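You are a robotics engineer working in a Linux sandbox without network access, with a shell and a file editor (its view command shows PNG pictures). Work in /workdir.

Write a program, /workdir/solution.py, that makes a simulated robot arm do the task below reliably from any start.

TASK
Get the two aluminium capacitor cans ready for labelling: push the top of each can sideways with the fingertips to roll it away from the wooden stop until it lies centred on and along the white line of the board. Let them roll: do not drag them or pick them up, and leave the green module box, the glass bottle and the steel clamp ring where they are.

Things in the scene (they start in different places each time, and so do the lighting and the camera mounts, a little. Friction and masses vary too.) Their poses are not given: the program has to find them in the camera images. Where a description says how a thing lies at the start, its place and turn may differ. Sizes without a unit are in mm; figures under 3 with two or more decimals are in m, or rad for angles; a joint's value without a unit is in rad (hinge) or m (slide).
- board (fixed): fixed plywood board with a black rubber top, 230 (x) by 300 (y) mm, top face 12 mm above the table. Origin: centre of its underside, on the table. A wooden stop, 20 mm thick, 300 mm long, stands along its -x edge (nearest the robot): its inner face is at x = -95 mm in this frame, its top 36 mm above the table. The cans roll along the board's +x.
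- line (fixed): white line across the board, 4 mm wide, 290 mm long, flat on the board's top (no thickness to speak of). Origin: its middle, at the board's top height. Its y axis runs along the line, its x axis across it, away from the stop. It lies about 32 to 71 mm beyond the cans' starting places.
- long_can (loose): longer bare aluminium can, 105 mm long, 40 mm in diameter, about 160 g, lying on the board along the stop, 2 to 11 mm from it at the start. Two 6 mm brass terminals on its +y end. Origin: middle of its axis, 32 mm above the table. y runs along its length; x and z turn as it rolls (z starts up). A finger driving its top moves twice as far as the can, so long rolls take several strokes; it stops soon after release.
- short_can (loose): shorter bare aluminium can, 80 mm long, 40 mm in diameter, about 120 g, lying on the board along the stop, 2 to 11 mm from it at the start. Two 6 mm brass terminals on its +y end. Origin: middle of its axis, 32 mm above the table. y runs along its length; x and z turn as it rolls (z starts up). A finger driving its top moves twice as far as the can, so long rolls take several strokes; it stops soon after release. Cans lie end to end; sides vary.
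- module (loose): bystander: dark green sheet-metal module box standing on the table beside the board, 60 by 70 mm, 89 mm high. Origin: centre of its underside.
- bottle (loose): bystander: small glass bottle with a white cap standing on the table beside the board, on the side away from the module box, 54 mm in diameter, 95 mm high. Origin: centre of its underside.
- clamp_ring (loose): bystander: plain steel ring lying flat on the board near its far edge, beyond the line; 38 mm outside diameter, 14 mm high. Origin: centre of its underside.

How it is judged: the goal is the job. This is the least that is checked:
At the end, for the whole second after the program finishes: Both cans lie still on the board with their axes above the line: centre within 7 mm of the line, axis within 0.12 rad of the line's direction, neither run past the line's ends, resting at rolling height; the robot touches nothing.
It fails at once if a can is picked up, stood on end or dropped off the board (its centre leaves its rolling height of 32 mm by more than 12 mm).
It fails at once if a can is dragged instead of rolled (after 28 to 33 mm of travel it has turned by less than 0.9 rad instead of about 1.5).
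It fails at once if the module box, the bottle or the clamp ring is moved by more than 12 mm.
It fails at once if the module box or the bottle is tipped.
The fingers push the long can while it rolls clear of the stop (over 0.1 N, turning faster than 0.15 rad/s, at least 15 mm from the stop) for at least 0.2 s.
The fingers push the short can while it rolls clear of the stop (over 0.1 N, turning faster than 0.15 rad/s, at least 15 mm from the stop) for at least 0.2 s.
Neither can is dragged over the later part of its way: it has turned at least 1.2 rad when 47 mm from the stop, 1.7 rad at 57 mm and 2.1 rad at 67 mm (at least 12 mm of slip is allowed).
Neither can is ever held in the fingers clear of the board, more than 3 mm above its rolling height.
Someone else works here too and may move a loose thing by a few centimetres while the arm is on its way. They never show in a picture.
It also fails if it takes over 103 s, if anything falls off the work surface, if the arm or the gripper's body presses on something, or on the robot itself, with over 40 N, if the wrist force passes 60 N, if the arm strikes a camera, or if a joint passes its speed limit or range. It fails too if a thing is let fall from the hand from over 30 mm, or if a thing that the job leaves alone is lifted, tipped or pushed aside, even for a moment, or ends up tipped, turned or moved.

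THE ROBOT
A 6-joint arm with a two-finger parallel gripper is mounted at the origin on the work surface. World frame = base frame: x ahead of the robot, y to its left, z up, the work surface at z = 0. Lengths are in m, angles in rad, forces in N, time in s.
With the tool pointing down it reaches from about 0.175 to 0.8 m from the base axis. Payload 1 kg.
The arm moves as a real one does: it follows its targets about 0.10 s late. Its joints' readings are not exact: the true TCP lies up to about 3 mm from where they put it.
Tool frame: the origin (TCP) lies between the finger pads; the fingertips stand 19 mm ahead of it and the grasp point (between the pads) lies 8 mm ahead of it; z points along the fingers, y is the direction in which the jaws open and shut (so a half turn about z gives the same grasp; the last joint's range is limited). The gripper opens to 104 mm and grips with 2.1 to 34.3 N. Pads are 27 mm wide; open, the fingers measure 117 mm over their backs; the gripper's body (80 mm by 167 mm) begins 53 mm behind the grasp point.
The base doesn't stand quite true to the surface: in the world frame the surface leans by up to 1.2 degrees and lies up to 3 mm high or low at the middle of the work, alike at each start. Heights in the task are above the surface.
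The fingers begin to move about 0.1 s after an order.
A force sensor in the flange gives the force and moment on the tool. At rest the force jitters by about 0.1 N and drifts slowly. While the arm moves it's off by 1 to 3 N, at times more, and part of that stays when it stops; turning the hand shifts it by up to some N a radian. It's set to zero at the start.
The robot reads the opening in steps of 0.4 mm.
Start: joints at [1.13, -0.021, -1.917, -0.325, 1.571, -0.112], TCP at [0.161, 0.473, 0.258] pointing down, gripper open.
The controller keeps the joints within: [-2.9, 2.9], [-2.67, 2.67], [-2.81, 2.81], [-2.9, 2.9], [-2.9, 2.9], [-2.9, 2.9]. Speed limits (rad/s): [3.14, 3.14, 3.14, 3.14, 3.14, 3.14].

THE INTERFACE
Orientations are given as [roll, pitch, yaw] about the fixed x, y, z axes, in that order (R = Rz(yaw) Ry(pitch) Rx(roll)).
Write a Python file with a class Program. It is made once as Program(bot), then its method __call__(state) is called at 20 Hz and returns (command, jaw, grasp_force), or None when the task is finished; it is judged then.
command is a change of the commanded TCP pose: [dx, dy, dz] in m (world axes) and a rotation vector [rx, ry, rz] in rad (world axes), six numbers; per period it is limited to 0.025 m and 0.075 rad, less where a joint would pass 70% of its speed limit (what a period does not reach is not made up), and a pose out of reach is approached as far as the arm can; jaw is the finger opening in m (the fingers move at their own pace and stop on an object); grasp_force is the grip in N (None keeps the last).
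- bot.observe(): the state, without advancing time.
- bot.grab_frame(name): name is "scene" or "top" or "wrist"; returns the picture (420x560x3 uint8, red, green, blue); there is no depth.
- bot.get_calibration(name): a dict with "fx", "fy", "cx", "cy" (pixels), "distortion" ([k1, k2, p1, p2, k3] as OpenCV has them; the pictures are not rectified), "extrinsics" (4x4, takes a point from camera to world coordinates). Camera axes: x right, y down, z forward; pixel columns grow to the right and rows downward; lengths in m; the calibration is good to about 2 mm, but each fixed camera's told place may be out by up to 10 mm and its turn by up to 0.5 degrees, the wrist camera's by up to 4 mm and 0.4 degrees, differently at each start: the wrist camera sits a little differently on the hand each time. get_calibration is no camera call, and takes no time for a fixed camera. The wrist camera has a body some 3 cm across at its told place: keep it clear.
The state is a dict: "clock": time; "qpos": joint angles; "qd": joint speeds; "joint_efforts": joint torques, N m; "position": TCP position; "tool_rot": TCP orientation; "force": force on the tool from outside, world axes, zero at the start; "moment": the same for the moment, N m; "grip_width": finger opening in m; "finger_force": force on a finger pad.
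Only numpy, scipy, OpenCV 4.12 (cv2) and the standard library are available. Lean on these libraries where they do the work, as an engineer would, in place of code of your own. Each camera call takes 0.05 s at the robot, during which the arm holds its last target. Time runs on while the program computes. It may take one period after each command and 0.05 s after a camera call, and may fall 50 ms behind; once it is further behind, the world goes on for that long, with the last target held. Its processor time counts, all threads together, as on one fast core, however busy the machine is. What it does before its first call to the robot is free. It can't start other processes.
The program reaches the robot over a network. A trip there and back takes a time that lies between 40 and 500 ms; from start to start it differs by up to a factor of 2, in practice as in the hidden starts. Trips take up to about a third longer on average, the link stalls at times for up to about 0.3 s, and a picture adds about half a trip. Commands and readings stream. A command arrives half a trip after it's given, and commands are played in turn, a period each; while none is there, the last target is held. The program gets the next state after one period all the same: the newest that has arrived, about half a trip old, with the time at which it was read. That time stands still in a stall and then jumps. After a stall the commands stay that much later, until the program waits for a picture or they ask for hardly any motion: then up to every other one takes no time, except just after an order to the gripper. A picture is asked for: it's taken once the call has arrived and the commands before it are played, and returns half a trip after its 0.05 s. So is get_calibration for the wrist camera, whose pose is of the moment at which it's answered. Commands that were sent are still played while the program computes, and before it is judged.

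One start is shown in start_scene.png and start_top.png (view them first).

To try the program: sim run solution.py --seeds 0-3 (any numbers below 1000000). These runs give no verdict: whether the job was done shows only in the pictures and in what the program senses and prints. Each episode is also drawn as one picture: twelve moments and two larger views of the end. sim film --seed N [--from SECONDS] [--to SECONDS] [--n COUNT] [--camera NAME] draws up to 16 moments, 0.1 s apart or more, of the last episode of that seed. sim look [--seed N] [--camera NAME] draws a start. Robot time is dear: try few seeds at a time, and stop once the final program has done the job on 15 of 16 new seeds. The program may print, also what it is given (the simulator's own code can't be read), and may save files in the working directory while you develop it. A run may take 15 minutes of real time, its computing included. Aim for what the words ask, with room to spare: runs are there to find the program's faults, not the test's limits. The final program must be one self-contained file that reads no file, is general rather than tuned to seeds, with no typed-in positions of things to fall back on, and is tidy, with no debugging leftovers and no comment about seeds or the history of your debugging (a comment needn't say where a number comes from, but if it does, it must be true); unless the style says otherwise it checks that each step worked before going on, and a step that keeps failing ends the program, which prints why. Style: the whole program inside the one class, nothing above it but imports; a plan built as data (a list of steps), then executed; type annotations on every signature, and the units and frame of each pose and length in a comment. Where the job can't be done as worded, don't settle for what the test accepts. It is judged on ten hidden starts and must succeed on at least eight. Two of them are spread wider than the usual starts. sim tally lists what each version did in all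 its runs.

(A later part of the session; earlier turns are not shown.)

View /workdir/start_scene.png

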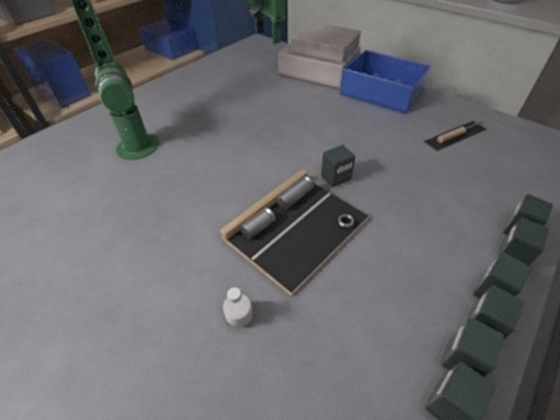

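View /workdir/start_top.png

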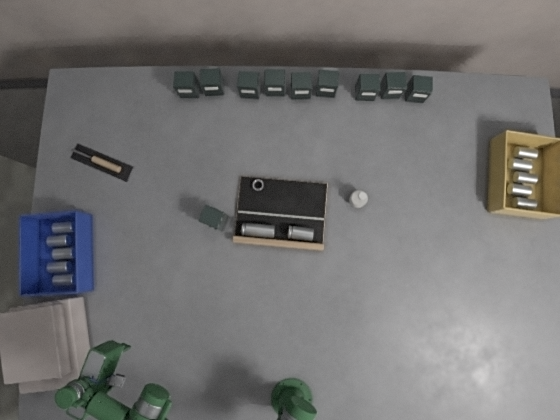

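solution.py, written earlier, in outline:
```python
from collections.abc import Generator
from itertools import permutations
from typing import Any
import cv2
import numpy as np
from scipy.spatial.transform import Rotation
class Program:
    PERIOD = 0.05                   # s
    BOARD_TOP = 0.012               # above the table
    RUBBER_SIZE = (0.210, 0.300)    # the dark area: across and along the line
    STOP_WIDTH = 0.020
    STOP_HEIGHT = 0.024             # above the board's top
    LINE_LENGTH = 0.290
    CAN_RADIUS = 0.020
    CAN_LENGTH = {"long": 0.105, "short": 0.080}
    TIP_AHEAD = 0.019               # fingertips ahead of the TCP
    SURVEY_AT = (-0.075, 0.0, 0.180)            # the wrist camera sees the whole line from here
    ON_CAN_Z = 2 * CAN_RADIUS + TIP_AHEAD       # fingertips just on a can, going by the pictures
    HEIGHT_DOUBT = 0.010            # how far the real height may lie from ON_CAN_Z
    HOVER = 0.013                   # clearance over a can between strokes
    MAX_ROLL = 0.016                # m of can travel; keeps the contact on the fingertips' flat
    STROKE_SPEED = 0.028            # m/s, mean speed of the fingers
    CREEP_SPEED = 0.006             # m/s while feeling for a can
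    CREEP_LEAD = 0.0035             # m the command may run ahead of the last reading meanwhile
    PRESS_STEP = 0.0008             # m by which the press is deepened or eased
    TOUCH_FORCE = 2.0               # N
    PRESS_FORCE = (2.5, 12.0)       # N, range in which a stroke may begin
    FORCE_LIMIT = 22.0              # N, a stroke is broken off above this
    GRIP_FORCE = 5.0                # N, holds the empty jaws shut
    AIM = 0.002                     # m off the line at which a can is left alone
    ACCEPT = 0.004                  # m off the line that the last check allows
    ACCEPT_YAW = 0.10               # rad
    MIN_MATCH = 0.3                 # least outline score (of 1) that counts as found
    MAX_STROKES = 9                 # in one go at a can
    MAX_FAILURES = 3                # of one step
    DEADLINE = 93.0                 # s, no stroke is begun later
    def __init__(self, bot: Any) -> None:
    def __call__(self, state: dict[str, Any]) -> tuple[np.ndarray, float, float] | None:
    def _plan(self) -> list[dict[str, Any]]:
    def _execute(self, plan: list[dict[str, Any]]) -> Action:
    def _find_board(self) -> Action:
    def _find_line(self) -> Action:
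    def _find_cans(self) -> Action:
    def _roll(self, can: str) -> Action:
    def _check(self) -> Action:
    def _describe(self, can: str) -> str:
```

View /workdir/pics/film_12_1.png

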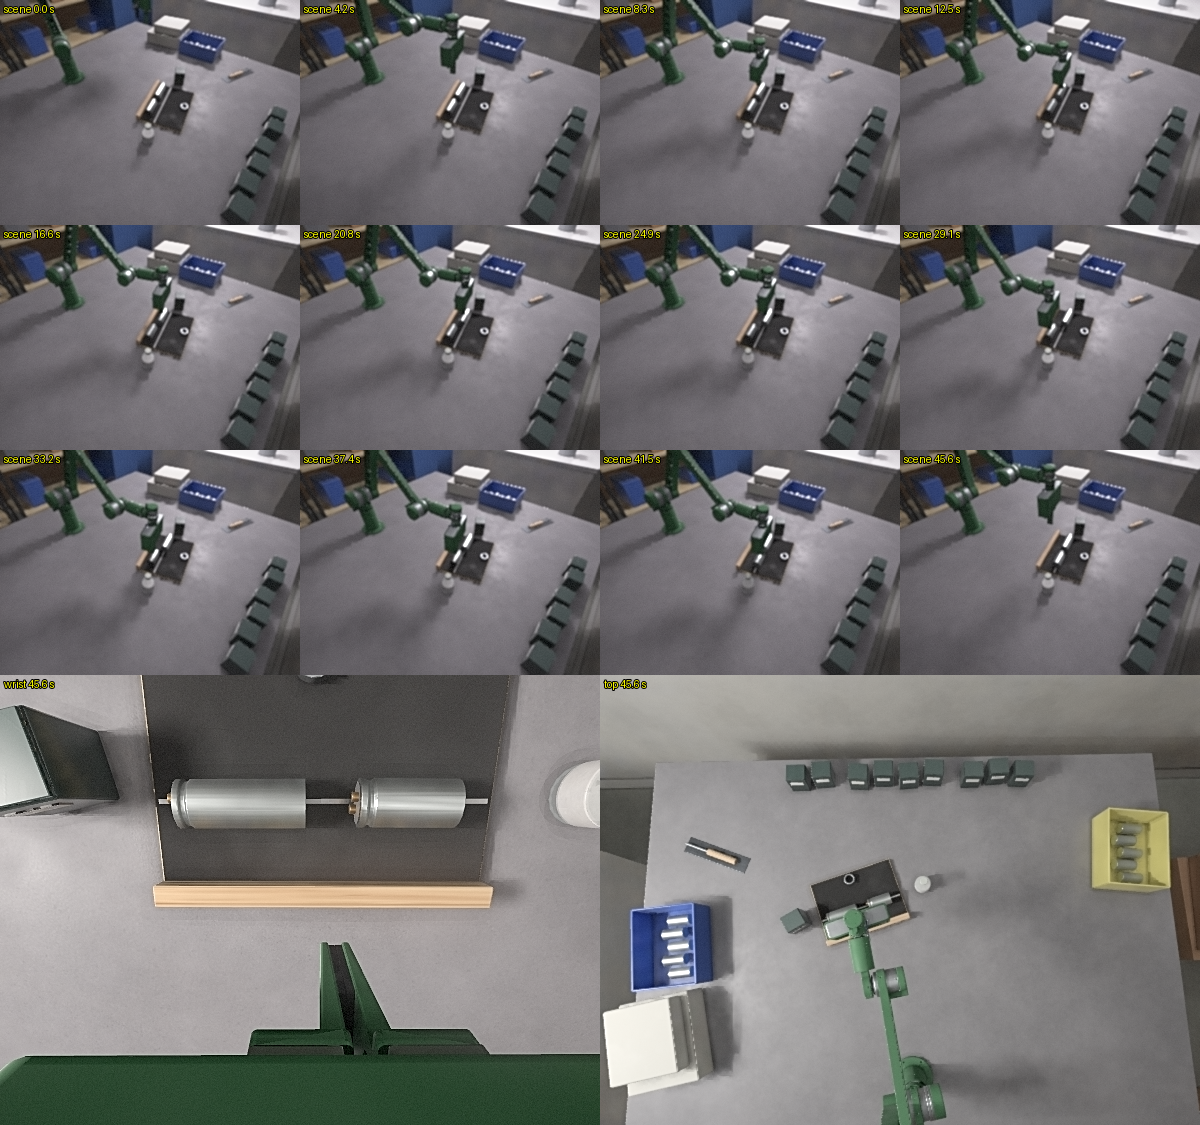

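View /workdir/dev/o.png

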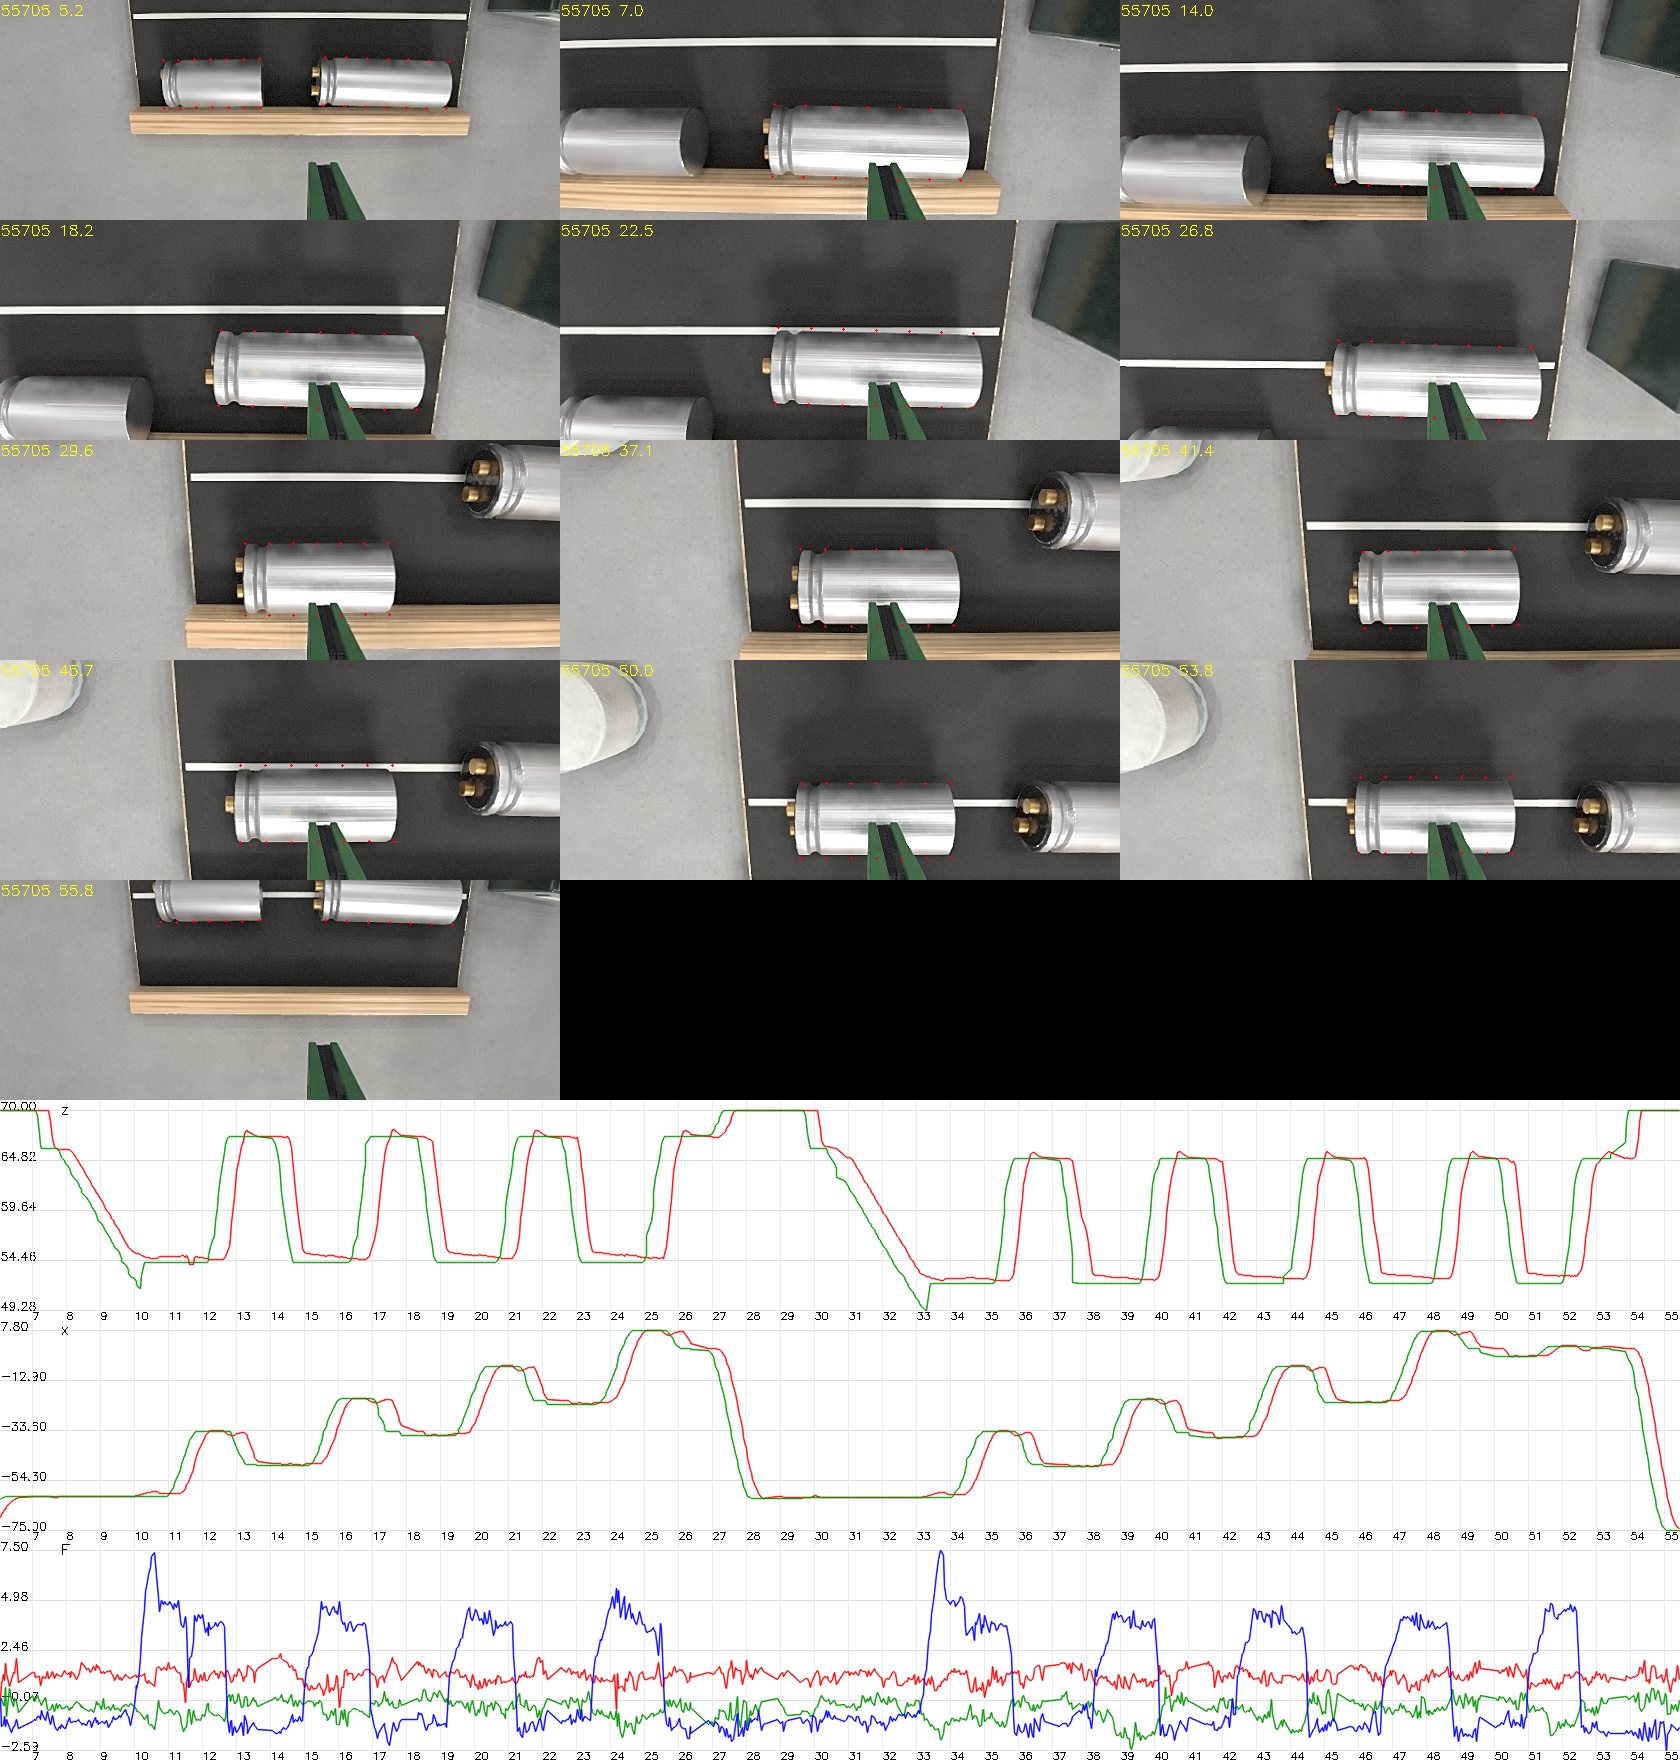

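```bash
cd /workdir; cat > dev/t_rad.py <<'E'
import sys;sys.path.insert(0,'.')
from solution import *
import pickle,glob
np.set_printoptions(precision=2,suppress=True,linewidth=200)
for f in sorted(glob.glob('data/r_*.pkl')):
    d=pickle.load(open(f,'rb'));p=Program(None);p.frame=d['frame'];print(f)
    for q in d['pics']:
        if q['name']!='wrist':continue
        view=dict(q['cal'] or d['pics'][-1]['cal'],extrinsics=p._tool_pose(q['state'])@d['mount']);view['grey']=q['im'].mean(2).astype(np.float32)+1;view['rubber']=70
        pts=p._line_points(view,0.004);eye=p._eye(view)
        s='eye %s line x %.2f ends %.1f %.1f'%(eye*1e3,np.median(pts[:,0])*1e3,pts[0,1]*1e3,pts[-1,1]*1e3)
        for can,pose,E in q['fits']:
            view['extrinsics']=E
            ac,ax,up,c=p._pose(np.append(pose[:2],.02),pose[2])[:3].T;eye=p._eye(view)-c
            b=np.arctan2(eye@ac,eye@up);g=np.arccos(.02/np.hypot(eye@ac,eye@up));r=[]
            for a in(b-g,b+g):
                o=np.sin(a)*ac+np.cos(a)*up
                G=np.log(10+p._sample(view,view['grey'],c-0.033*ax+0.017*o,o*1e-4,ax*1e-3,(61,58))).mean(0)
                r.append(17+(np.argmax(G[:-8]-G[8:])+4)*0.1)
            s+=' | %s %.1f: %.1f %.1f mean %.2f'%(can,pose[0]*1e3,*r,np.mean(r))
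        print(s)
E
python3 dev/t_rad.py
```

```text
data/r_35912.pkl
eye [ 17.77  24.08 310.48] line x -0.00 ends -145.0 142.5
eye [  0.63  19.25 307.89] line x -0.67 ends -144.5 189.5 | long -44.5: 19.0 20.2 mean 19.60 | short -44.8: 20.1 18.6 mean 19.35
eye [ 23.64  86.99 204.94] line x 1.66 ends -84.0 141.5
eye [ 23.66  87.17 204.89] line x 1.57 ends -84.0 142.5 | long -44.3: 20.0 20.0 mean 20.00
eye [ 38.7  85.3 192.8] line x 1.95 ends -78.0 142.0 | long -29.7: 19.2 19.8 mean 19.50
eye [ 53.26  87.58 191.96] line x 2.63 ends -78.5 141.5 | long -15.2: 19.9 21.6 mean 20.75
eye [ 75.58  79.4  191.98] line x 2.37 ends -92.0 141.0 | long -1.3: 19.4 19.6 mean 19.50
eye [ 23.35 -52.42 204.88] line x -1.10 ends -145.5 12.5 | short -45.7: 19.1 20.2 mean 19.65
eye [ 37.47 -50.65 195.  ] line x -0.81 ends -146.0 17.0 | short -30.7: 19.5 19.8 mean 19.65
eye [ 52.53 -50.67 194.99] line x -0.36 ends -146.0 12.0 | short -15.7: 20.0 22.3 mean 21.15
eye [ 75.59 -50.71 195.  ] line x -0.02 ends -146.5 11.5 | short -1.2: 19.7 17.7 mean 18.70
eye [  0.54  19.27 307.7 ] line x -0.34 ends -145.0 189.5 | long -2.0: 20.0 19.3 mean 19.65 | short -1.0: 20.0 18.7 mean 19.35
data/r_55705.pkl
eye [ 28.74  27.55 308.89] line x -0.00 ends -145.0 146.0
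eye [  0.69  19.39 307.89] line x -0.72 ends -142.5 146.5 | long -54.5: 19.4 20.1 mean 19.75 | short -55.0: 19.1 20.0 mean 19.55
eye [ 14.3  -50.63 205.08] line x -1.07 ends -142.0 117.5 | long -54.5: 19.1 20.1 mean 19.60
eye [ 27.92 -46.96 195.12] line x -0.73 ends -142.0 116.0 | long -41.3: 19.6 19.8 mean 19.70
eye [ 41.25 -46.97 195.13] line x -0.45 ends -142.0 119.0 | long -28.7: 19.7 19.7 mean 19.70
eye [ 54.04 -48.9  195.12] line x 0.10 ends -142.5 120.0 | long -15.3: 20.1 21.8 mean 20.95
eye [ 75.61 -49.21 195.11] line x 0.62 ends -142.5 124.5 | long -1.8: 19.3 19.6 mean 19.45
eye [ 14.55  93.46 205.41] line x 0.42 ends -31.5 149.5
eye [ 13.73  95.19 205.  ] line x 0.89 ends -33.5 148.0 | short -54.7: 18.9 20.1 mean 19.50
eye [ 27.69  93.35 192.89] line x 1.36 ends -34.0 147.5 | short -41.7: 19.1 19.7 mean 19.40
eye [ 40.81  93.33 192.91] line x 1.74 ends -33.5 147.5 | short -29.5: 19.0 19.9 mean 19.45
eye [ 53.45  91.55 192.9 ] line x 2.28 ends -37.5 147.0 | short -14.7: 19.9 21.3 mean 20.60
eye [ 75.6   91.37 192.88] line x 2.30 ends -33.0 145.0 | short -2.2: 18.0 20.0 mean 19.00
eye [ 75.67  91.3  192.99] line x 2.32 ends -33.0 145.0 | short 1.0: 20.1 18.0 mean 19.05
eye [  0.51  19.38 307.76] line x -0.55 ends -143.5 146.5 | long -1.2: 20.1 19.8 mean 19.95 | short -0.7: 20.0 19.9 mean 19.95
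```

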